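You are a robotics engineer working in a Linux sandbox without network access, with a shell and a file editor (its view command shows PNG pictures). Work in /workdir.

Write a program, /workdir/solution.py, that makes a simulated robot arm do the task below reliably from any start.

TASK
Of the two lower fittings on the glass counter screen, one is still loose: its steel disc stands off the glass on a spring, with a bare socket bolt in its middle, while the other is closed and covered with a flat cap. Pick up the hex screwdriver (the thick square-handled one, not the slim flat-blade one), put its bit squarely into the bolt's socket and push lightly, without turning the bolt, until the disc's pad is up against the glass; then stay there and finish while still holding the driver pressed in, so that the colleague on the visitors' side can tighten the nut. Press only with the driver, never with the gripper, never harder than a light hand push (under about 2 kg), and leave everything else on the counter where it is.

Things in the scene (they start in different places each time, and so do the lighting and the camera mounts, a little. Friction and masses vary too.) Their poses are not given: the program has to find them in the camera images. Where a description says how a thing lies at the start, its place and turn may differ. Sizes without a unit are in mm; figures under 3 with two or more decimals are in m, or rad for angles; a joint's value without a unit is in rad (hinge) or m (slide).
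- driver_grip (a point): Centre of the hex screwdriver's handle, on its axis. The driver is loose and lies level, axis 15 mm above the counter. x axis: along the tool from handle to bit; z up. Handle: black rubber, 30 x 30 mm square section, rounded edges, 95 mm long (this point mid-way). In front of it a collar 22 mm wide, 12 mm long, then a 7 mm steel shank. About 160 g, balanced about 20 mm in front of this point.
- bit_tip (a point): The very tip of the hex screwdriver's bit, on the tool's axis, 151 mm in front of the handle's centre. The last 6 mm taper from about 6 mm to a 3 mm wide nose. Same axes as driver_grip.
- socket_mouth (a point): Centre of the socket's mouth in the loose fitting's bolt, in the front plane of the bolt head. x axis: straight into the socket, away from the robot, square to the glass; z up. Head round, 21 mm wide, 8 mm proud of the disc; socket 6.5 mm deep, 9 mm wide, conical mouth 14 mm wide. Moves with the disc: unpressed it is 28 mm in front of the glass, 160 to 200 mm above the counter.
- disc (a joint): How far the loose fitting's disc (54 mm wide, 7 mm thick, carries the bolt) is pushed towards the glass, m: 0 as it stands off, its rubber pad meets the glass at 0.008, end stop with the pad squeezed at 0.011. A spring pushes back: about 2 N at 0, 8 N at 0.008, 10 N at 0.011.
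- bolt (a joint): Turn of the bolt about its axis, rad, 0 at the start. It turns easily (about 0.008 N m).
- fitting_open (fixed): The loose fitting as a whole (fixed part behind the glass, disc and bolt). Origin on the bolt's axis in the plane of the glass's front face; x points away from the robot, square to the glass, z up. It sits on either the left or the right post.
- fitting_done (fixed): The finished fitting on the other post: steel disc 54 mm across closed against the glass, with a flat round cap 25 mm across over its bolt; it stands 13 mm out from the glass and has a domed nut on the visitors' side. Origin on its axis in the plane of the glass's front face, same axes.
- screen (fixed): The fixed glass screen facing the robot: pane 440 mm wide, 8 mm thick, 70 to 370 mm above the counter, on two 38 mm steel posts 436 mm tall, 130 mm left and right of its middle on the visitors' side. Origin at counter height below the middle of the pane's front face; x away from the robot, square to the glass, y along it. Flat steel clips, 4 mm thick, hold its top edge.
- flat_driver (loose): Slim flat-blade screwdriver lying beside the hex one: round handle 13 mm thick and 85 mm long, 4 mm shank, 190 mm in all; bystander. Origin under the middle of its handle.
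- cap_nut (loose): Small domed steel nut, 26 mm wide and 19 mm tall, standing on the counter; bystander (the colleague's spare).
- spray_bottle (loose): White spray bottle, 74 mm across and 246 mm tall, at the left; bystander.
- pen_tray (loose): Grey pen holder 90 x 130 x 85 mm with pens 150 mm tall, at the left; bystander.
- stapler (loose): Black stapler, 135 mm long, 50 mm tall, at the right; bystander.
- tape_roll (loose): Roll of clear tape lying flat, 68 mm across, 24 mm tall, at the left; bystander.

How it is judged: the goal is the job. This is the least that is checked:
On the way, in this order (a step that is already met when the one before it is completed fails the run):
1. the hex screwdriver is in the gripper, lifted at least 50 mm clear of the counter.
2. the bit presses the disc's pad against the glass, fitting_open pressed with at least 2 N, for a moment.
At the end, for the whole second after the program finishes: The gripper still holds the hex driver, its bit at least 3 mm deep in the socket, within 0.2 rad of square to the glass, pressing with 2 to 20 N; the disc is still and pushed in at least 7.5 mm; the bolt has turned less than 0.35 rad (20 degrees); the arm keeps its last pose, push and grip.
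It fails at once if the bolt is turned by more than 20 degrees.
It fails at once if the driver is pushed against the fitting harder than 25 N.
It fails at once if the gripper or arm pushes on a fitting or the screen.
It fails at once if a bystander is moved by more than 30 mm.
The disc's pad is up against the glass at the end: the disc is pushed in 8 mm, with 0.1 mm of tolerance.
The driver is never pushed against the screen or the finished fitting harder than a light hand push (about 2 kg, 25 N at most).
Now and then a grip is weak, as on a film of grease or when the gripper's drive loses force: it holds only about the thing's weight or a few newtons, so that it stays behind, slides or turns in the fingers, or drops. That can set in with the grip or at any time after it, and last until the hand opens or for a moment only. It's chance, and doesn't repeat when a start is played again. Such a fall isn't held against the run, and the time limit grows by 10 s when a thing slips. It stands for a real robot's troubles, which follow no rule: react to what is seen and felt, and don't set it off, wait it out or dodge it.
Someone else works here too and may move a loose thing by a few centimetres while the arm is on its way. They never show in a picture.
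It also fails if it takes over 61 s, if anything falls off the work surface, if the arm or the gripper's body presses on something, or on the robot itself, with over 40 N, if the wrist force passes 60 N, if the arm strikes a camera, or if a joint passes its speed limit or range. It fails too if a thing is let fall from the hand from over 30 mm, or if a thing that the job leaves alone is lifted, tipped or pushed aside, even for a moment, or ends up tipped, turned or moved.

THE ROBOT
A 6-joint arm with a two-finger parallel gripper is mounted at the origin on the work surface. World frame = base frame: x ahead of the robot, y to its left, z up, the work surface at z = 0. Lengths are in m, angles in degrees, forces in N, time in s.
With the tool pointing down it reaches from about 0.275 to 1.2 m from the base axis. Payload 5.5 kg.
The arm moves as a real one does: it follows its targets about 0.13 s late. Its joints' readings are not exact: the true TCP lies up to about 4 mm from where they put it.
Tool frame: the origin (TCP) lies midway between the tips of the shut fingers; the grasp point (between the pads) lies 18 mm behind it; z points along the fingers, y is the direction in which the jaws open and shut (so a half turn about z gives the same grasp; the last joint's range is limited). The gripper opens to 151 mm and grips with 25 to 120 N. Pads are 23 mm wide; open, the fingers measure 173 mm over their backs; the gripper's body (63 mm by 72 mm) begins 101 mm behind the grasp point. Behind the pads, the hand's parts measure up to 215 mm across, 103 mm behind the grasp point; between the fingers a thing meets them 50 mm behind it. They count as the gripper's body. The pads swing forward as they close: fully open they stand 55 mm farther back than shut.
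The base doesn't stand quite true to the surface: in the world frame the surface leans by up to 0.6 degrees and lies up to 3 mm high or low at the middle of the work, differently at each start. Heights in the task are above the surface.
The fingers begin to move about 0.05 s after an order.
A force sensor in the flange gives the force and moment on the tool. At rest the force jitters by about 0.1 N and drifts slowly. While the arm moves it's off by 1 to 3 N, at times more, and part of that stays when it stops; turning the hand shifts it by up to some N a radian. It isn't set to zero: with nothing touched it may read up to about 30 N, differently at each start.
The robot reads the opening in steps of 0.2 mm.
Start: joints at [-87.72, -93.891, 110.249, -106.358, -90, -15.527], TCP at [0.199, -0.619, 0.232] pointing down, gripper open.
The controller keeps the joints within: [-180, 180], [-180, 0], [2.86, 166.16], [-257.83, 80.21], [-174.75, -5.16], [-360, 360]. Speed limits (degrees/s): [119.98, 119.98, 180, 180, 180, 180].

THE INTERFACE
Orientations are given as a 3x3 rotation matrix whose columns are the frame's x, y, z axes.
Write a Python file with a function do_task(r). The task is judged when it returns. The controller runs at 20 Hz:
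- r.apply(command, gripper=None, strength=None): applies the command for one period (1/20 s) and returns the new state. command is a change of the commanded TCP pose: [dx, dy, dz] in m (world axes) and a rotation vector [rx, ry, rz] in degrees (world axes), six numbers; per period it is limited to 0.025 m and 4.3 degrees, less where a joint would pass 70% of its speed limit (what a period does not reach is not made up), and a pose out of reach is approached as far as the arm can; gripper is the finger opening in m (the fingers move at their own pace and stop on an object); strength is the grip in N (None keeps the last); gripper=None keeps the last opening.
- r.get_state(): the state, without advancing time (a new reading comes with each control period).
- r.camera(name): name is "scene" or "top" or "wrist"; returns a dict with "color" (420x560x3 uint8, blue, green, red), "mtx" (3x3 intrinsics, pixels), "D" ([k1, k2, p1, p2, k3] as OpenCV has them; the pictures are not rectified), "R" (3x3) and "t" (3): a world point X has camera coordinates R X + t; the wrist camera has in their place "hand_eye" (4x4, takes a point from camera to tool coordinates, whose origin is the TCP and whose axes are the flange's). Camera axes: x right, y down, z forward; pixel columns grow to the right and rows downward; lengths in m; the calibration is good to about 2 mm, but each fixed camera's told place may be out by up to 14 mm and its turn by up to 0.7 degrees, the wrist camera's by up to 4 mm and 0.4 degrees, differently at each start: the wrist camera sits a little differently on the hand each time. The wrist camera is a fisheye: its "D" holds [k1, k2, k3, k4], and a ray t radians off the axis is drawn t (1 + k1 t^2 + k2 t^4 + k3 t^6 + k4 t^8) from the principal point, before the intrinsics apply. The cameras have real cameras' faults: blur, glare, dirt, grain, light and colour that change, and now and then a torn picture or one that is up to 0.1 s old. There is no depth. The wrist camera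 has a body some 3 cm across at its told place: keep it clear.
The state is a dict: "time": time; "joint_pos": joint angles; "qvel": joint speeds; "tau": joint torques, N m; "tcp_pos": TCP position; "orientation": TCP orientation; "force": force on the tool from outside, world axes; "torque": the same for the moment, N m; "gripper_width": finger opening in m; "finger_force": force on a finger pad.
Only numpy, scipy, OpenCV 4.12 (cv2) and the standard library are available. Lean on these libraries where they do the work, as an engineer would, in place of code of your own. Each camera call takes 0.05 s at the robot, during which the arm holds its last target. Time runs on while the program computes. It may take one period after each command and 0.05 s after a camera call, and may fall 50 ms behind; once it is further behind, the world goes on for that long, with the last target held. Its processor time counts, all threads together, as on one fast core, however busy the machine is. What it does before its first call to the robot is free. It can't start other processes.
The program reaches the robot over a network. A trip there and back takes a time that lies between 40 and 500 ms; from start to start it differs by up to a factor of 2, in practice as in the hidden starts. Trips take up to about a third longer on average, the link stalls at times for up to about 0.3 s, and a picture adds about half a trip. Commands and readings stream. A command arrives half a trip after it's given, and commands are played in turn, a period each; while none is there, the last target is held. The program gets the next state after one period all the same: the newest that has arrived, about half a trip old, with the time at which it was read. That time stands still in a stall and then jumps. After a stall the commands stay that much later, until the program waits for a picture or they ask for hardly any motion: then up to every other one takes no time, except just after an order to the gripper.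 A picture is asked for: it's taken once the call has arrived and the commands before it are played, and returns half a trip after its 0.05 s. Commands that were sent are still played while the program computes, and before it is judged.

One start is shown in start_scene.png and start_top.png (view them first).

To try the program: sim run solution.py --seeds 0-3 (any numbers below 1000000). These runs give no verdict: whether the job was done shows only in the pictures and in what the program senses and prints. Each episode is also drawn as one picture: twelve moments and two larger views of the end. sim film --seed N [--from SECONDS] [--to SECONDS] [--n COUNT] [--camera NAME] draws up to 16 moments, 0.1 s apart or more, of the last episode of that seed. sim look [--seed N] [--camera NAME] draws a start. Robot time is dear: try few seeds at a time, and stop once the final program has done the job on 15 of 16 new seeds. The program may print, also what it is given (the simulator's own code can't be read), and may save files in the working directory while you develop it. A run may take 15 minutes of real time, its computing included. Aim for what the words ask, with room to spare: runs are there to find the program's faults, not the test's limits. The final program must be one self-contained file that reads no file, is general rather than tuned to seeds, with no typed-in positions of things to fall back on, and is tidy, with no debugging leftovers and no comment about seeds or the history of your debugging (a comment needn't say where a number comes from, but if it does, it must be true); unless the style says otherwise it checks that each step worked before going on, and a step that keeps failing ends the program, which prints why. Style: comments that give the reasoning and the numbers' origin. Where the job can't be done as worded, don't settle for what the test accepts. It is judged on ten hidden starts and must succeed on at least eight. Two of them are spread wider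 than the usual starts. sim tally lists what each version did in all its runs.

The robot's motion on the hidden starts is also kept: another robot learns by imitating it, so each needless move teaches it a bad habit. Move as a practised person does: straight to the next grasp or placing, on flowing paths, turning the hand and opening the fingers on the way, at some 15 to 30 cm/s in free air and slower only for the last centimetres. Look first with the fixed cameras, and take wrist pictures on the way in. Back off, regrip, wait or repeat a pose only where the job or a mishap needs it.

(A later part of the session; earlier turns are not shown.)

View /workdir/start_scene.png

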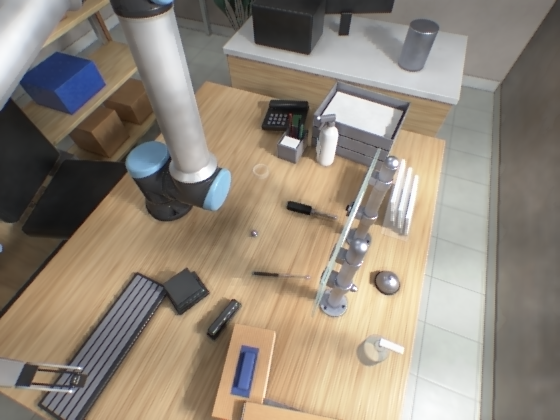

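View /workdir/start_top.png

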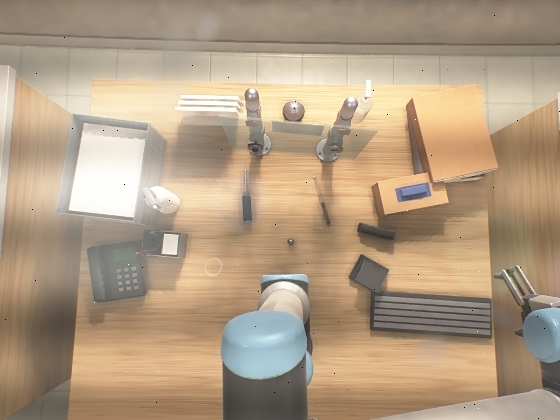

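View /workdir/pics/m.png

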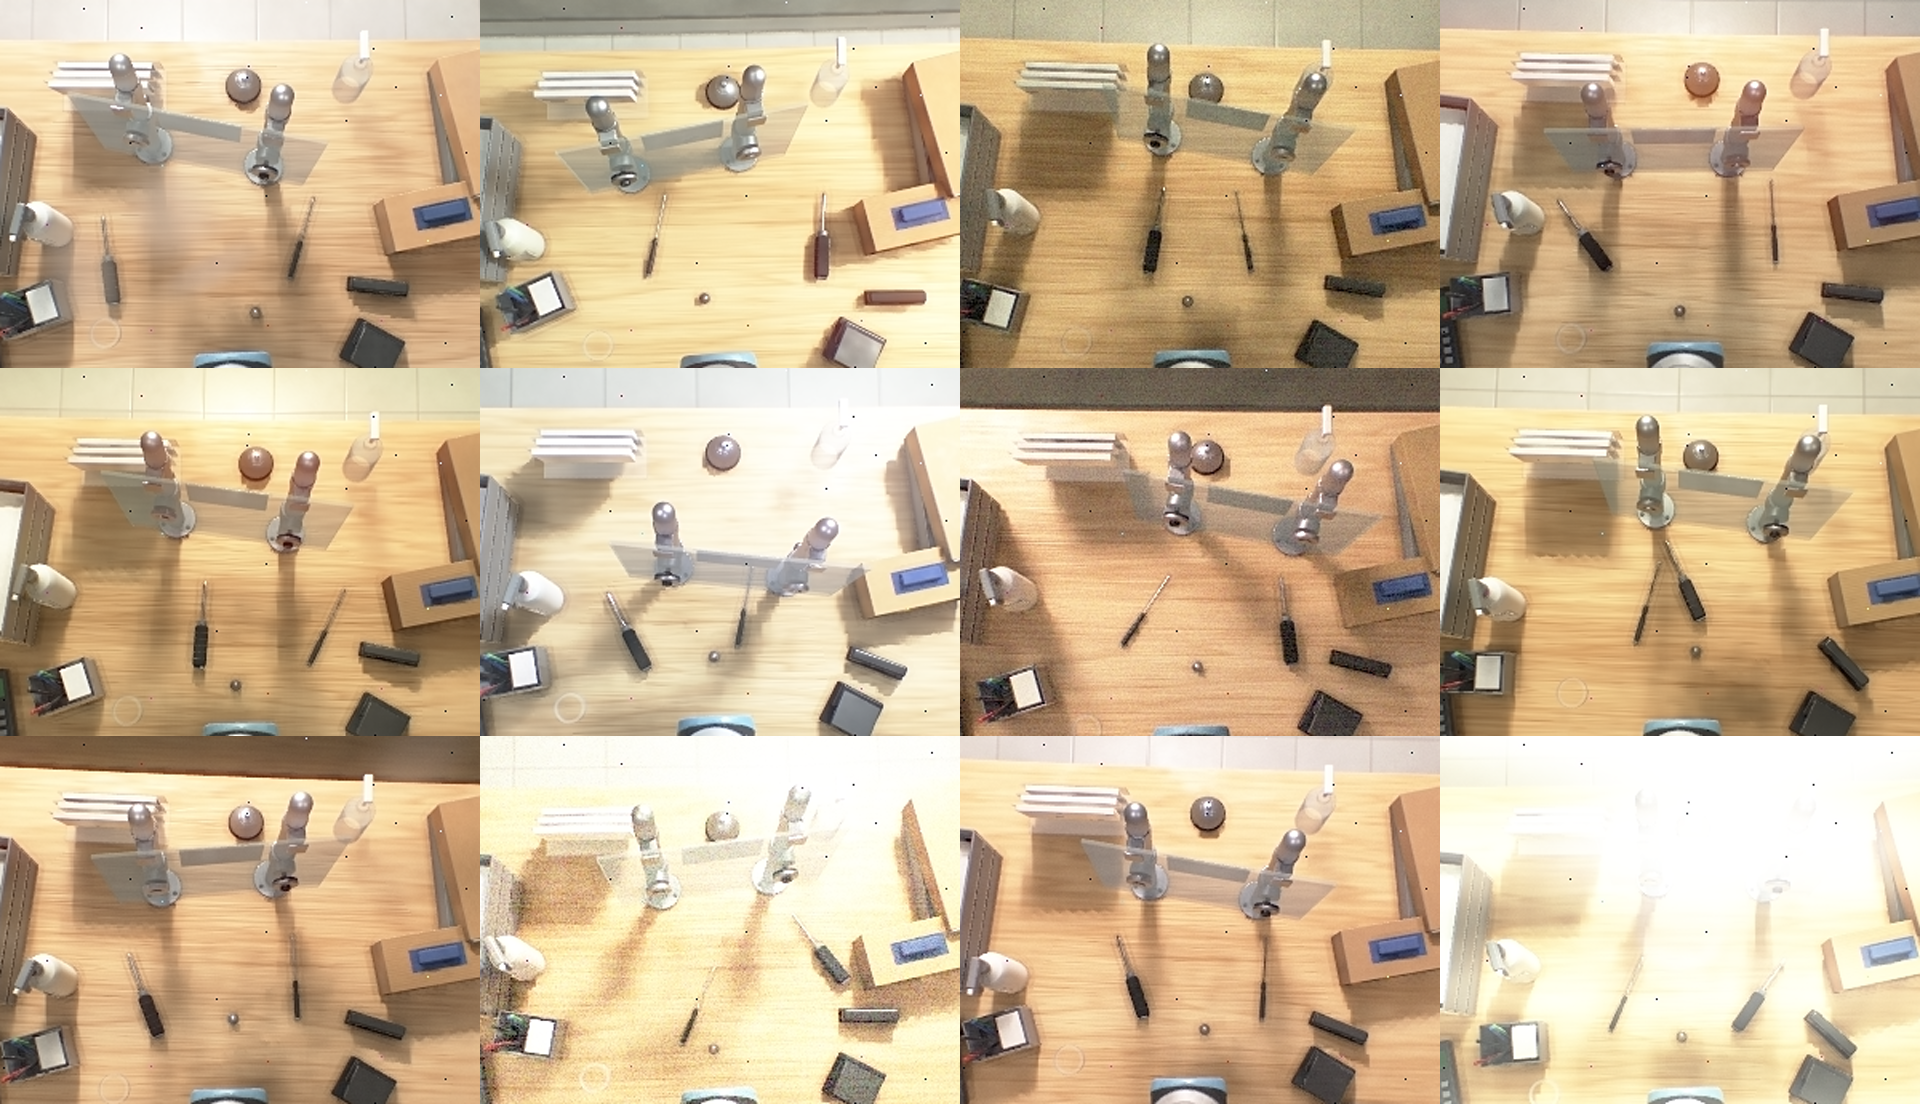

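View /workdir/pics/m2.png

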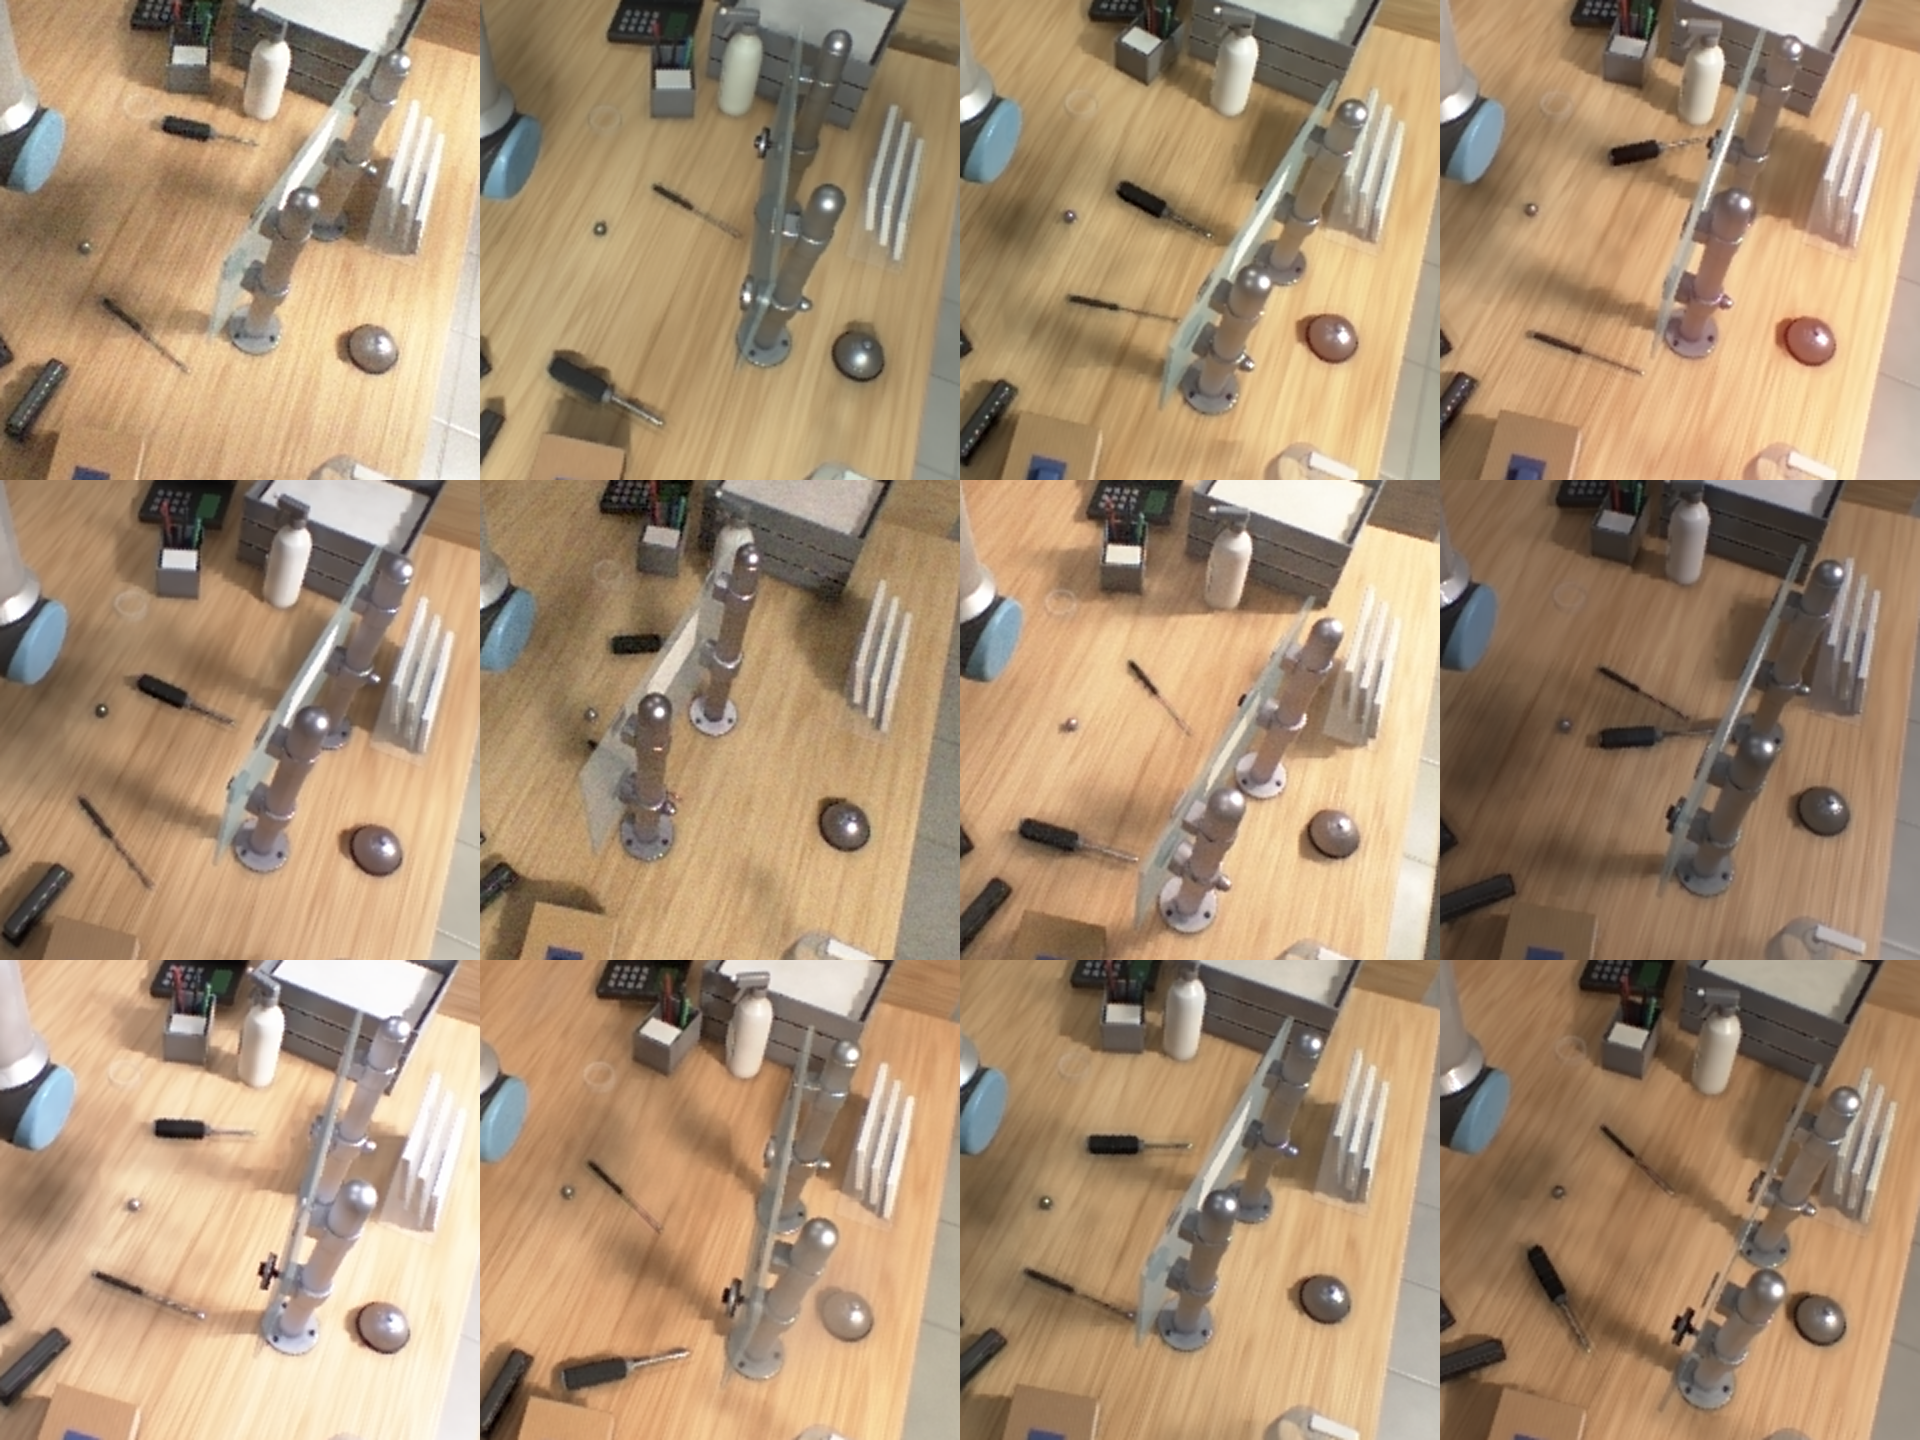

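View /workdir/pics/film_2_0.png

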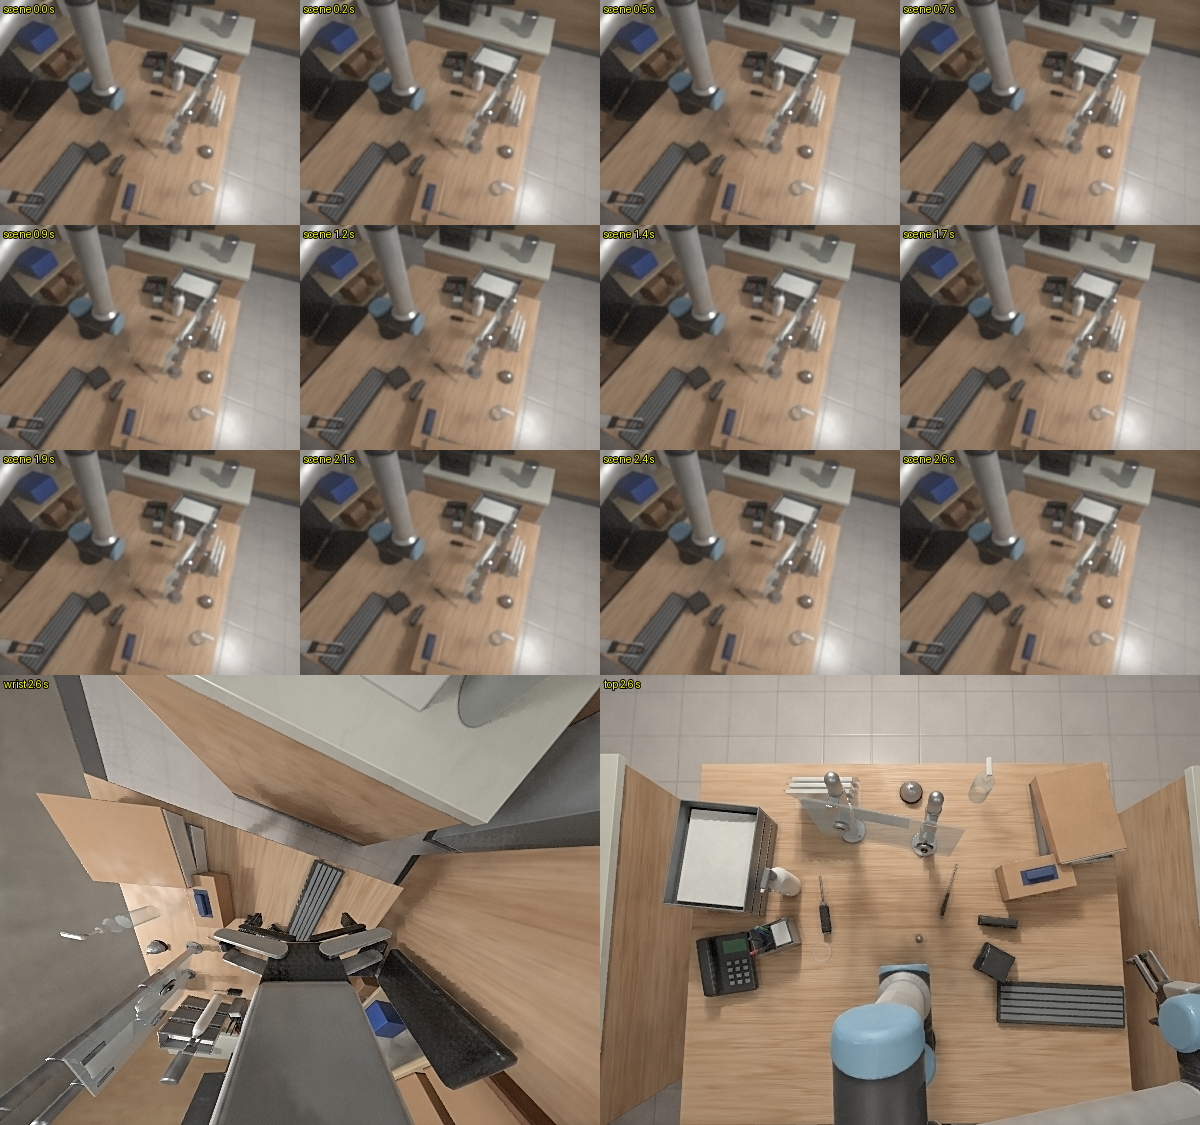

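```bash
cd /workdir; mv data/p0_1799213217382.pkl data/a.pkl; mv data/p0_1799213217481.pkl data/b.pkl
cat > dev/kin.py <<'E'
import numpy as np
d=[0.1807,0,0,0.17415,0.11985,0.11655];a=[0,-0.6127,-0.57155,0,0,0];al=[np.pi/2,0,0,np.pi/2,-np.pi/2,0]
def fk(q,all=False):
    T=np.diag([-1.,-1,1,1]);o=[]
    for i,t in enumerate(np.radians(q)):
        c,s,ca,sa=np.cos(t),np.sin(t),np.cos(al[i]),np.sin(al[i])
        T=T@np.array([[c,-s*ca,s*sa,a[i]*c],[s,c*ca,-c*sa,a[i]*s],[0,sa,ca,d[i]],[0,0,0,1]]);o.append(T)
    return o if all else T
if __name__=='__main__': print(fk([-87.72, -93.891, 110.249, -106.358, -90, -15.527]).round(4))
E
python3 dev/kin.py
python3 -c "
import pickle,cv2,numpy as np
rows=[]
for f in 'ab':
  d=pickle.load(open(f'data/{f}.pkl','rb'))
  for n in ('top','scene'): c=d[n][0]; print(f,n,-c['R'].T@c['t'])
  rows.append(np.hstack([cv2.resize(d['top'][0]['color'][70:250,170:390],None,fx=4,fy=4,interpolation=cv2.INTER_CUBIC),cv2.resize(d['scene'][0]['color'][120:300,230:450],None,fx=4,fy=4,interpolation=cv2.INTER_CUBIC)]))
cv2.imwrite('pics/m.png',np.vstack(rows))
"; for s in $(seq 12 39); do for c in top scene; do f=$(sim look --seed $s --camera $c | cut -d' ' -f2); mv $f data/${c}_$s.png; done; done; sim tally
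```

View /workdir/pics/m.png

```text
[[-0.9521 -0.3058  0.      0.1989]
 [-0.3058  0.9521 -0.     -0.6193]
 [-0.     -0.     -1.      0.5145]
 [ 0.      0.      0.      1.    ]]
a top [0.34600058 0.01993416 1.27488649]
a scene [ 0.6719538  -0.47256213  1.0143985 ]
b top [0.32816046 0.04101008 1.28862323]
b scene [ 0.68645756 -0.48771188  0.96840473]
version 1, dev/probe0.py: 2 runs, on seeds 0-1; peak wrist force 0 N, highest fall 0 mm, largest shift of a thing to be left alone 0 mm
The program as it stands hasn't run.
```

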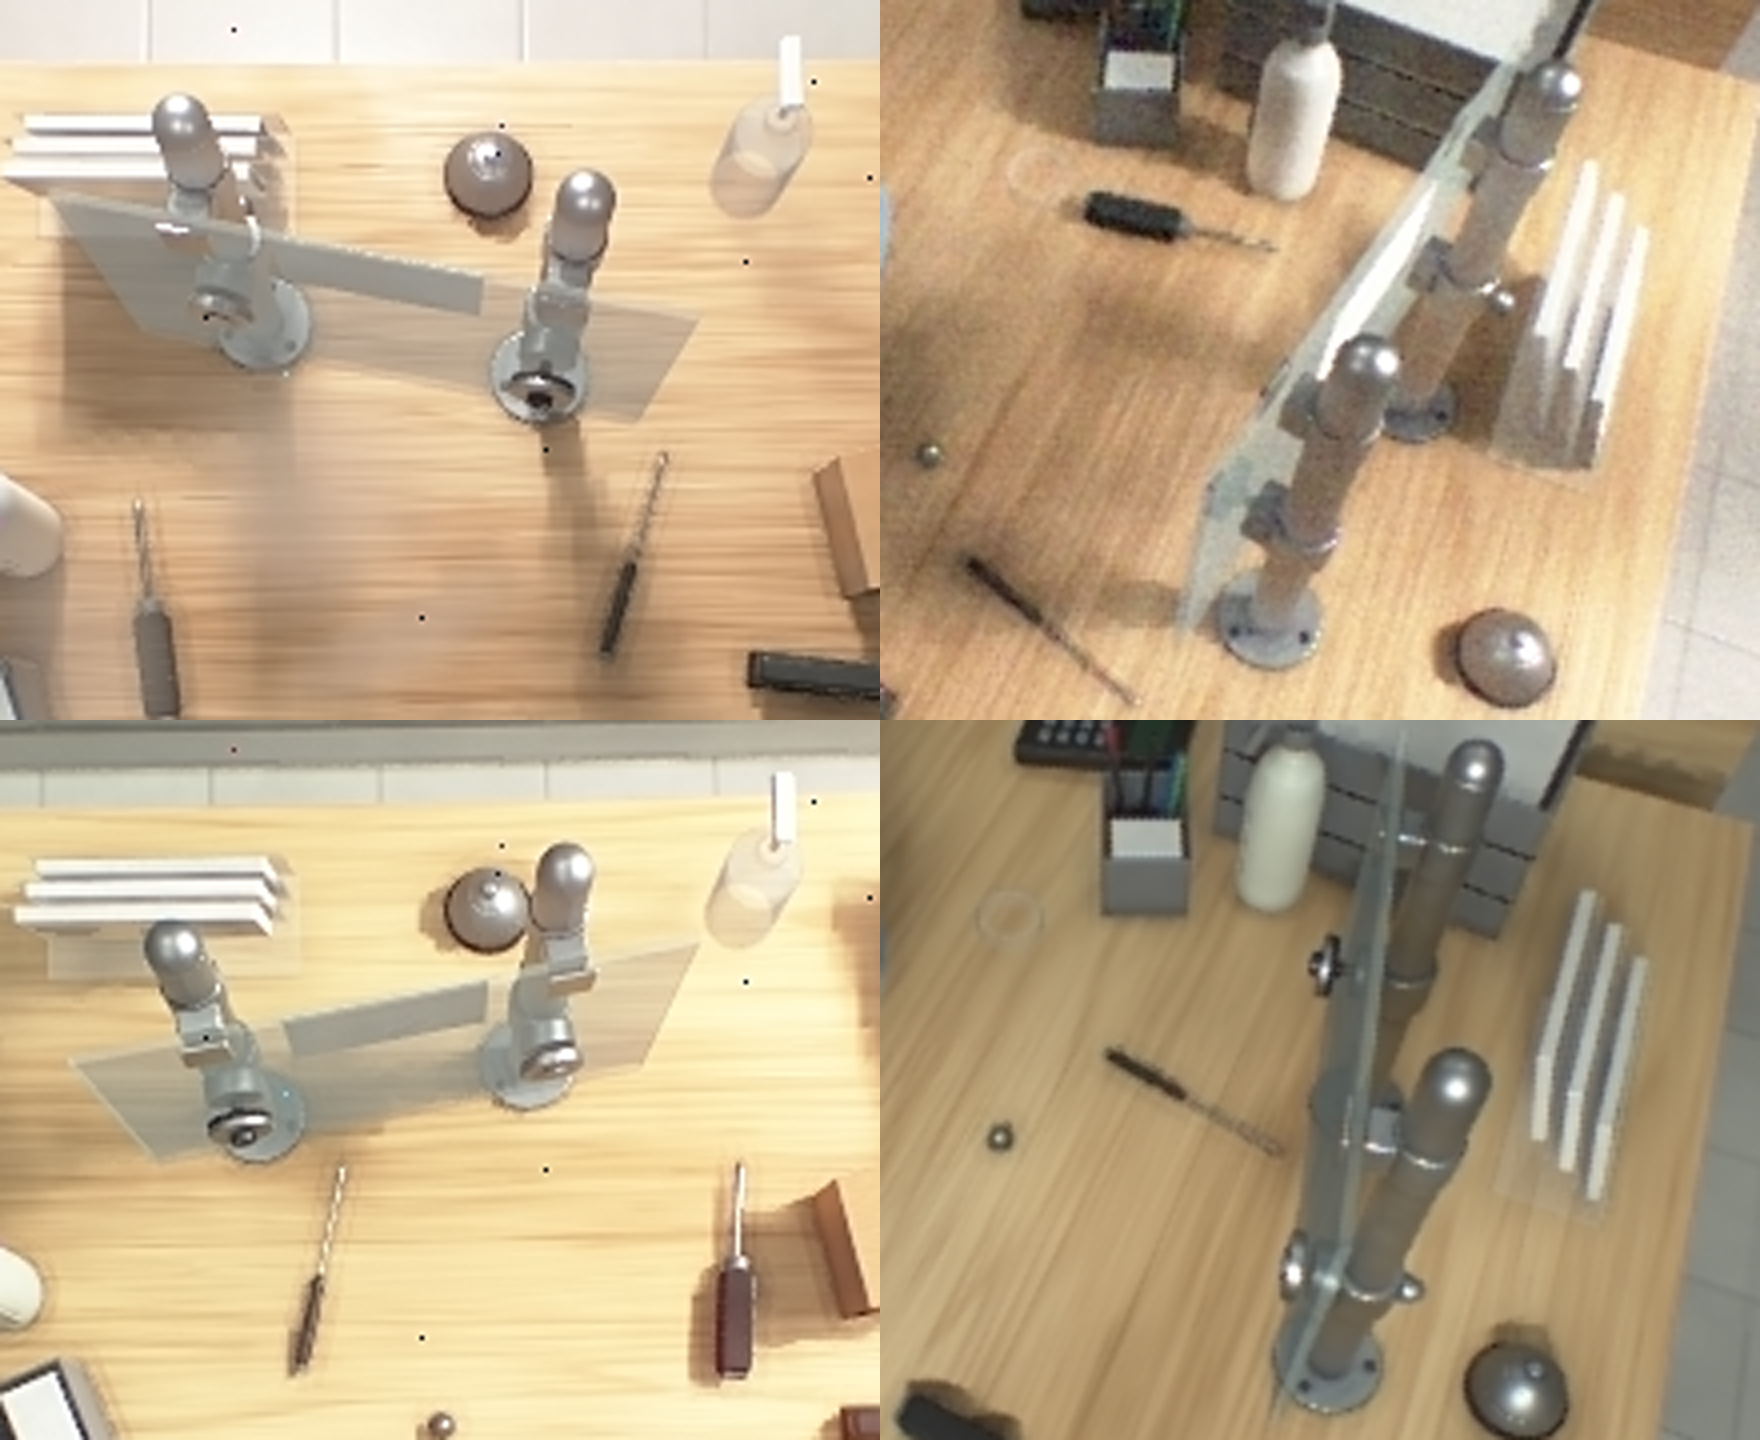

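```bash
cd /workdir; cat > dev/tri.py <<'E'
import pickle,cv2,numpy as np
np.set_printoptions(precision=3,suppress=True)
def ray(c,uv):
    x=cv2.undistortPoints(np.array([[uv]],float),c['mtx'],c['D'])[0,0];d=c['R'].T@[*x,1];return -c['R'].T@c['t'],d/np.linalg.norm(d)
def tri(rs):
    A=sum(np.eye(3)-np.outer(d,d) for o,d in rs);b=sum((np.eye(3)-np.outer(d,d))@o for o,d in rs);return np.linalg.solve(A,b)
P={'a':dict(topL=((181,124),(1553,88)),topR=((586,199),(1368,366)),baseL=((265,327),(1412,407)),baseR=((540,376),(1269,622)),paneTR=((697,321),(1210,475)),paneBR=((641,420),(1185,625)),handle=((157,665),(1130,216)),tip=((137,500),(1275,247)),nut=None),
'b':dict(topL=((173,950),(1477,765)),topR=((565,871),(1460,1080)),baseL=((257,1115),(1356,1105)),baseR=((527,1062),(1328,1362)),paneTR=((697,943),(1345,1250)),paneBR=((643,1063),(1275,1415)),bolt=((243,1137),(1313,965)),done=((555,1062),(1290,1272)),nut=((440,1424),(1000,1137)))}
for f in 'ab':
  d=pickle.load(open(f'data/{f}.pkl','rb'));o=0 if f=='a' else 720
  for k,v in P[f].items():
    if not v: continue
    (u,w),(u2,w2)=v
    r1=ray(d['top'][0],(170+(u-1.5)/4,70+(w-o-1.5)/4));r2=ray(d['scene'][0],(230+(u2-880-1.5)/4,120+(w2-o-1.5)/4))
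    z={'top':.417,'bas':.006,'han':.015,'tip':.015}.get(k[:3],{'paneTR':.37,'paneBR':.07}.get(k,.18))
    print(f,k,tri([r1,r2]),[o_+d_*(z-o_[2])/d_[2] for o_,d_ in (r1,r2)])
E
python3 dev/tri.py
```

```text
a topL [0.73  0.181 0.438] [array([0.743, 0.187, 0.417]), array([0.728, 0.202, 0.417])]
a topR [ 0.679 -0.07   0.433] [array([ 0.69 , -0.07 ,  0.417]), array([ 0.676, -0.062,  0.417])]
a baseL [0.731 0.186 0.017] [array([0.736, 0.188, 0.006]), array([0.73 , 0.192, 0.006])]
a baseR [ 0.677 -0.069  0.02 ] [array([ 0.686, -0.067,  0.006]), array([ 0.673, -0.066,  0.006])]
a paneTR [ 0.616 -0.146  0.385] [array([ 0.624, -0.147,  0.37 ]), array([ 0.612, -0.14 ,  0.37 ])]
a paneBR [ 0.615 -0.142  0.127] [array([ 0.628, -0.151,  0.07 ]), array([ 0.612, -0.121,  0.07 ])]
a handle [0.413 0.272 0.051] [array([0.422, 0.284, 0.015]), array([0.397, 0.295, 0.015])]
a tip [0.56  0.292 0.052] [array([0.573, 0.303, 0.015]), array([0.55 , 0.316, 0.015])]
b topL [0.676 0.222 0.394] [array([0.663, 0.215, 0.417]), array([0.681, 0.197, 0.417])]
b topR [ 0.727 -0.04   0.389] [array([ 0.71 , -0.039,  0.417]), array([ 0.729, -0.058,  0.417])]
b baseL [ 0.674  0.227 -0.041] [array([0.66 , 0.219, 0.006]), array([0.677, 0.195, 0.006])]
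b baseR [ 0.724 -0.037 -0.05 ] [array([ 0.705, -0.035,  0.006]), array([ 0.725, -0.06 ,  0.006])]
b paneTR [ 0.698 -0.137  0.329] [array([ 0.678, -0.131,  0.37 ]), array([ 0.701, -0.157,  0.37 ])]
b paneBR [ 0.694 -0.137  0.044] [array([ 0.683, -0.135,  0.07 ]), array([ 0.698, -0.145,  0.07 ])]
b bolt [0.603 0.21  0.159] [array([0.597, 0.206, 0.18 ]), array([0.607, 0.193, 0.18 ])]
b done [ 0.673 -0.052  0.117] [array([ 0.653, -0.048,  0.18 ]), array([ 0.674, -0.084,  0.18 ])]
b nut [ 0.369  0.054 -0.036] [array([0.362, 0.052, 0.18 ]), array([ 0.438, -0.062,  0.18 ])]
```

```bash
cd /workdir; cat > dev/vis.py <<'E'
import cv2, numpy as np
from scipy import ndimage
from scipy.spatial.transform import Rotation as Rot

class View:
    def __init__(self, shot, tcp=None, ori=None):
        self.bgr = shot["color"]; self.K = np.asarray(shot["mtx"], float); self.D = np.asarray(shot["D"], float)
        self.fisheye = "hand_eye" in shot
        if self.fisheye:
            he = np.asarray(shot["hand_eye"], float)
            self.tcp,self.ori=tcp,ori
            self.R = (ori @ he[:3, :3]).T; self.eye = tcp + ori @ he[:3, 3]
        else:
            self.R = np.asarray(shot["R"], float); self.eye = -self.R.T @ np.asarray(shot["t"], float)
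        self.img = cv2.GaussianBlur(self.bgr.astype(np.float32), (0, 0), 0.6)
        self.log = np.log(self.img + 12)
    def project(self, X):
        c = (np.asarray(X) - self.eye) @ self.R.T
        rad = np.hypot(c[..., 0], c[..., 1]) + 1e-12
        if self.fisheye:
            t = np.arctan2(rad, c[..., 2]); t2=t*t; k=self.D
            d = t * (1 + t2*(k[0]+t2*(k[1]+t2*(k[2]+t2*k[3]))))
        else:
            t = rad / c[..., 2]; t2=t*t; k=self.D
            d = t * (1 + t2*(k[0]+t2*(k[1]+t2*k[4])))
        return c[..., :2] * (d / rad)[..., None] * self.K.diagonal()[:2] + self.K[:2, 2]

def sample(img, uv):
    m=np.ascontiguousarray(uv,np.float32)
    flat=m.reshape(-1,m.shape[-2],2) if m.ndim>2 else m[None]
    o=cv2.remap(img,flat,None,cv2.INTER_LINEAR,borderMode=cv2.BORDER_REPLICATE)
    return o.reshape(m.shape[:-1]+img.shape[2:])

def grid(x0,x1,y0,y1,step,z):
    x,y=np.meshgrid(np.arange(x0,x1,step),np.arange(y0,y1,step),indexing='ij')
    return np.dstack([x,y,np.full_like(x,z)])

def handle_scores(view,G,step,yaws):
    im=sample(view.log.mean(2),view.project(G))
    h,w=im.shape;n=int(np.hypot(h,w));out=[]
    px=lambda m:int(round(m/step))
    for a in yaws:
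        M=cv2.getRotationMatrix2D((w/2,h/2),-np.degrees(a),1);M[:,2]+=((n-w)/2,(n-h)/2)
        t=cv2.warpAffine(im,M,(n,n),borderMode=cv2.BORDER_REPLICATE)
        box=lambda l,b:cv2.blur(t,(px(b)|1,px(l)|1))
        sh=lambda m,l,b:np.roll(m,(-px(l),-px(b)),(0,1))
        cell=box(.026,.004);side=box(.08,.008);end=box(.008,.036)
        ins=cv2.max(sh(cell,0,-.008),sh(cell,0,.008))
        ins=np.maximum.reduce([sh(ins,l,0) for l in(-.028,0,.028)])
        sides=[sh(side,0,-.032),sh(side,0,.032),sh(end,-.064,0),sh(end,.064,0)]
        s=.5*np.minimum.reduce(sides)+.5*sum(sides)/4-ins
        s=np.minimum(s,2*(np.minimum.reduce(sides)-ins))
        out.append(cv2.warpAffine(s,M,(w,h),flags=cv2.WARP_INVERSE_MAP|cv2.INTER_LINEAR))
    return np.array(out)

def edge_support(view,P,T):
    """P points, T tangent; saturated edge strength across"""
    if not hasattr(view,'J'):
        im=cv2.GaussianBlur(view.log,(0,0),0.7)
        gx=cv2.Sobel(im,-1,1,0,scale=1/8);gy=cv2.Sobel(im,-1,0,1,scale=1/8)
        # chroma boosted
        def mix(g): 
            return np.dstack([g.mean(2),2*(g[...,2]-g[...,0])])
        gx,gy=mix(gx),mix(gy)
        xx,yy,xy=(gx*gx).sum(2),(gy*gy).sum(2),(gx*gy).sum(2)
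        e=xx+yy;fl=2*np.median(e[::4,::4])+.5*cv2.blur(e,(15,15))
        view.J=np.dstack([(xx-yy),2*xy])/(e+fl+1e-9)[...,None]
    uv=view.project(P);t=view.project(P+1e-3*T)-uv
    t/=np.linalg.norm(t,axis=-1,keepdims=True)+1e-12
    J=sample(view.J,uv)
    return J[...,0]*(t[...,1]**2-t[...,0]**2)-J[...,1]*2*t[...,0]*t[...,1]

def post_scores(view,G):
    C=G.reshape(-1,1,3);up=np.array([0,0,1.])
    a=np.linspace(0,2*np.pi,16,endpoint=False);ring=np.stack([np.cos(a),np.sin(a),0*a],1)
    base=edge_support(view,C+.044*ring+.005*up,np.cross(up,ring)).mean(1)
    side=np.cross(up,C-view.eye);side/=np.linalg.norm(side,axis=-1,keepdims=True)
    zs=np.array([.07,.11,.24,.29,.385,.405])[:,None]*up
    wall=edge_support(view,np.concatenate([C+.019*side+zs,C-.019*side+zs],1),up).mean(1)
    top=C+.417*up;v=np.cross(top-view.eye,side);v/=np.linalg.norm(v,axis=-1,keepdims=True)
    a=np.linspace(.2,np.pi-.2,7)[:,None]
    dome=edge_support(view,top+.019*(np.cos(a)*side+np.sin(a)*v),np.cos(a)*v-np.sin(a)*side).mean(1)
    return ((base+wall+dome)/3).reshape(G.shape[:2]).astype(np.float32)

def pair_scores(S,step,yaws):
    out=[]
    for a in yaws:
        o=np.array([-np.sin(a),np.cos(a)])*.13/step
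        w=lambda s:cv2.warpAffine(S,np.array([[1,0,s*o[1]],[0,1,s*o[0]]]),S.shape[::-1])
        l,r=w(1),w(-1);out.append((l+r)/4+np.minimum(l,r)/2)
    return np.array(out)
E
cat > dev/t1.py <<'E'
import sys,pickle,time;sys.path.insert(0,'dev')
from vis import *
A=pickle.load(open('data/a.pkl','rb'));B=pickle.load(open('data/b.pkl','rb'))
def nominal(n,s):
    c=dict(A[n][0]);c['R']=Rot.from_matrix([A[n][0]['R'],B[n][0]['R']]).mean().as_matrix();c['t']=(A[n][0]['t']+B[n][0]['t'])/2;c['color']=cv2.imread(f'data/{n}_{s}.png');return View(c)
if __name__=='__main__':
  tiles=[]
  for s in range(40):
    row=[];msg=''
    for n in('top','scene'):
        v=nominal(n,s);t0=time.time()
        G=grid(.28,.7,-.42,.42,.004,.02);yaws=np.radians(np.arange(-90,90,10));S=handle_scores(v,G,.004,yaws)
        k,i,j=np.unravel_index(S.argmax(),S.shape);p=G[i,j];a=yaws[k];sc=S.max();S[:,max(i-15,0):i+15,max(j-15,0):j+15]=0
        t1=time.time()
        G2=grid(.55,.95,-.35,.42,.005,0);y2=np.radians(np.arange(-36,37,2));Q=pair_scores(post_scores(v,G2),.005,y2)
        k,i,j=np.unravel_index(Q.argmax(),Q.shape);q=G2[i,j];b=y2[k];qs=Q.max();Q[:,max(i-6,0):i+6,max(j-6,0):j+6]=0
        msg+=f' | {p[0]:.3f} {p[1]:.3f} {np.degrees(a):4.0f} {sc:.2f}/{S.max():.2f}  {q[0]:.3f} {q[1]:.3f} {np.degrees(b):4.0f} {qs:.2f}/{Q.max():.2f}'
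    print(s,msg,round(t1-t0,2),round(time.time()-t1,2))
E
python3 dev/t1.py
```

```text
0  | 0.408 0.292    0 0.27/0.22  0.710 0.070  -10 0.31/0.19 | 0.404 0.292    0 0.74/0.33  0.705 0.055  -12 0.25/0.20 0.02 0.09
1  | 0.460 -0.220    0 0.45/0.33  0.690 0.080   10 0.34/0.23 | 0.468 -0.240    0 0.68/0.59  0.700 0.080   12 0.39/0.30 0.02 0.08
2  | 0.480 0.112  -10 0.86/0.24  0.725 -0.050  -12 0.26/0.19 | 0.468 0.124    0 0.94/0.25  0.720 -0.025  -10 0.28/0.23 0.02 0.08
3  | 0.476 0.192   40 0.95/0.31  0.695 0.015    0 0.25/0.18 | 0.440 0.236   40 0.97/0.24  0.655 0.055    6 0.28/0.22 0.02 0.08
4  | 0.420 0.092    0 0.74/0.69  0.705 0.020   -8 0.28/0.17 | 0.436 0.088    0 0.85/0.19  0.715 0.015   -6 0.31/0.29 0.02 0.08
5  | 0.416 0.196   30 0.60/0.30  0.590 -0.030   -6 0.39/0.17 | 0.384 0.184   30 0.98/0.28  0.570 -0.035   -4 0.39/0.19 0.02 0.08
6  | 0.424 -0.196    0 1.01/0.37  0.695 -0.090  -12 0.33/0.18 | 0.440 -0.220   10 0.81/0.35  0.705 -0.100  -10 0.35/0.25 0.02 0.08
7  | 0.516 -0.028   20 0.65/0.28  0.725 -0.070   -8 0.37/0.21 | 0.516 0.016   20 0.58/0.24  0.725 -0.015   -4 0.26/0.24 0.02 0.09
8  | 0.416 0.204   20 0.83/0.26  0.720 0.040    2 0.22/0.15 | 0.432 0.188   20 0.96/0.26  0.720 0.035   10 0.28/0.22 0.02 0.09
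9  | 0.516 -0.248   30 0.40/0.22  0.730 0.005    6 0.23/0.16 | 0.512 -0.284   30 0.71/0.28  0.725 -0.015    8 0.38/0.24 0.02 0.09
10  | 0.456 0.144   20 0.96/0.30  0.695 -0.015  -10 0.29/0.20 | 0.400 0.132   20 0.95/0.26  0.665 -0.005   -6 0.34/0.25 0.02 0.09
11  | 0.412 -0.144  -40 0.28/0.27  0.560 0.005   -4 0.11/0.09 | 0.436 -0.144  -40 0.89/0.36  0.755 -0.075   -6 0.27/0.22 0.02 0.09
12  | 0.384 0.216   40 0.74/0.27  0.625 0.090   -8 0.32/0.16 | 0.368 0.212   40 0.60/0.26  0.620 0.095  -10 0.34/0.21 0.02 0.09
13  | 0.460 0.132   40 0.64/0.22  0.665 0.105   -6 0.27/0.19 | 0.468 0.124   40 0.89/0.26  0.670 0.095   -8 0.37/0.25 0.02 0.09
14  | 0.444 0.148  -20 0.69/0.32  0.705 -0.075  -10 0.27/0.21 | 0.388 0.140  -20 1.02/0.25  0.675 -0.080   -8 0.34/0.23 0.02 0.08
15  | 0.480 -0.148  -40 0.61/0.40  0.630 0.035  -12 0.34/0.22 | 0.472 -0.152  -40 0.67/0.29  0.610 0.050  -10 0.44/0.25 0.02 0.08
16  | 0.348 0.192   50 0.65/0.22  0.685 0.040   -2 0.29/0.18 | 0.344 0.212   60 0.47/0.22  0.685 0.060   -2 0.32/0.30 0.02 0.08
17  | 0.364 -0.208    0 0.84/0.41  0.615 -0.065   -4 0.41/0.21 | 0.368 -0.200    0 0.83/0.34  0.625 -0.045   -4 0.47/0.25 0.02 0.09
18  | 0.480 -0.108   30 0.54/0.30  0.720 0.065   -8 0.20/0.16 | 0.452 -0.096   30 0.68/0.23  0.710 0.095  -12 0.34/0.25 0.02 0.08
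19  | 0.432 -0.116   10 0.54/0.23  0.580 0.140  -10 0.36/0.17 | 0.440 -0.144    0 0.66/0.44  0.585 0.120  -12 0.48/0.30 0.02 0.08
20  | 0.524 -0.152  -40 0.61/0.28  0.720 0.100    0 0.19/0.17 | 0.500 -0.184  -40 0.75/0.40  0.685 0.095    2 0.34/0.27 0.02 0.08
21  | 0.404 0.276   40 0.69/0.30  0.680 -0.030  -10 0.27/0.16 | 0.396 0.240   40 0.56/0.23  0.680 -0.040   -6 0.35/0.24 0.02 0.08
22  | 0.420 -0.092  -20 0.59/0.28  0.695 -0.075    2 0.42/0.19 | 0.412 -0.068  -10 0.67/0.36  0.685 -0.070    2 0.27/0.22 0.02 0.08
23  | 0.444 -0.064    0 0.78/0.39  0.695 -0.040  -12 0.30/0.18 | 0.440 -0.064    0 0.96/0.28  0.710 -0.040  -14 0.34/0.22 0.02 0.08
24  | 0.432 -0.092   10 0.86/0.24  0.680 0.000   -2 0.38/0.22 | 0.424 -0.084   20 0.85/0.26  0.680 0.025    0 0.33/0.30 0.02 0.08
25  | 0.484 -0.056  -10 0.51/0.32  0.710 -0.040    0 0.32/0.17 | 0.456 -0.052    0 0.53/0.31  0.670 -0.065    6 0.25/0.25 0.02 0.08
26  | 0.404 0.228    0 0.88/0.29  0.630 0.010    2 0.42/0.17 | 0.392 0.244    0 0.94/0.28  0.630 0.040    4 0.39/0.21 0.02 0.08
27  | 0.424 0.124   30 0.71/0.26  0.640 -0.065   -4 0.44/0.20 | 0.420 0.144   10 0.71/0.28  0.635 -0.055   -6 0.40/0.25 0.02 0.08
28  | 0.504 -0.092   50 0.61/0.31  0.705 -0.070  -12 0.35/0.20 | 0.536 -0.104   60 0.69/0.38  0.740 -0.085  -12 0.26/0.22 0.02 0.08
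29  | 0.436 0.104    0 0.84/0.35  0.685 0.055   -6 0.23/0.19 | 0.444 0.132    0 0.52/0.24  0.690 0.070   -8 0.32/0.22 0.02 0.08
30  | 0.468 0.132   10 0.79/0.29  0.685 0.030    4 0.32/0.21 | 0.488 0.108   10 0.88/0.31  0.705 0.015    4 0.29/0.21 0.02 0.08
31  | 0.388 -0.176  -20 0.77/0.35  0.670 -0.120   -8 0.32/0.19 | 0.424 -0.196  -20 0.78/0.32  0.695 -0.125    0 0.41/0.27 0.02 0.08
32  | 0.368 0.252    0 0.49/0.20  0.725 -0.045   -4 0.36/0.20 | 0.336 0.268    0 0.85/0.39  0.690 -0.040   -4 0.32/0.25 0.02 0.08
33  | 0.448 -0.028  -30 0.82/0.24  0.750 -0.085   -8 0.31/0.17 | 0.420 -0.024  -20 0.80/0.32  0.720 -0.080   -6 0.29/0.24 0.02 0.09
34  | 0.452 0.124  -20 0.59/0.38  0.720 0.030    6 0.24/0.15 | 0.412 0.116  -10 0.69/0.41  0.705 0.040   12 0.26/0.21 0.02 0.09
35  | 0.448 -0.180  -20 0.69/0.32  0.585 0.060   -6 0.40/0.17 | 0.444 -0.196  -20 0.71/0.50  0.580 0.055   -6 0.45/0.26 0.02 0.08
36  | 0.440 0.124    0 0.80/0.26  0.680 0.005   -4 0.29/0.18 | 0.452 0.080    0 0.90/0.24  0.690 -0.025   -4 0.34/0.22 0.02 0.08
37  | 0.388 0.180   20 0.54/0.37  0.745 -0.005    0 0.35/0.22 | 0.428 0.180   10 0.89/0.44  0.755 -0.020    2 0.34/0.23 0.02 0.08
38  | 0.452 0.048  -10 0.80/0.49  0.690 -0.055    0 0.40/0.23 | 0.448 0.076    0 0.62/0.28  0.690 -0.015    2 0.29/0.24 0.02 0.08
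39  | 0.552 -0.420  -90 0.34/0.22  0.695 -0.020   -6 0.34/0.20 | 0.432 -0.096  -30 0.92/0.32  0.705 -0.045   -6 0.38/0.24 0.02 0.08
```

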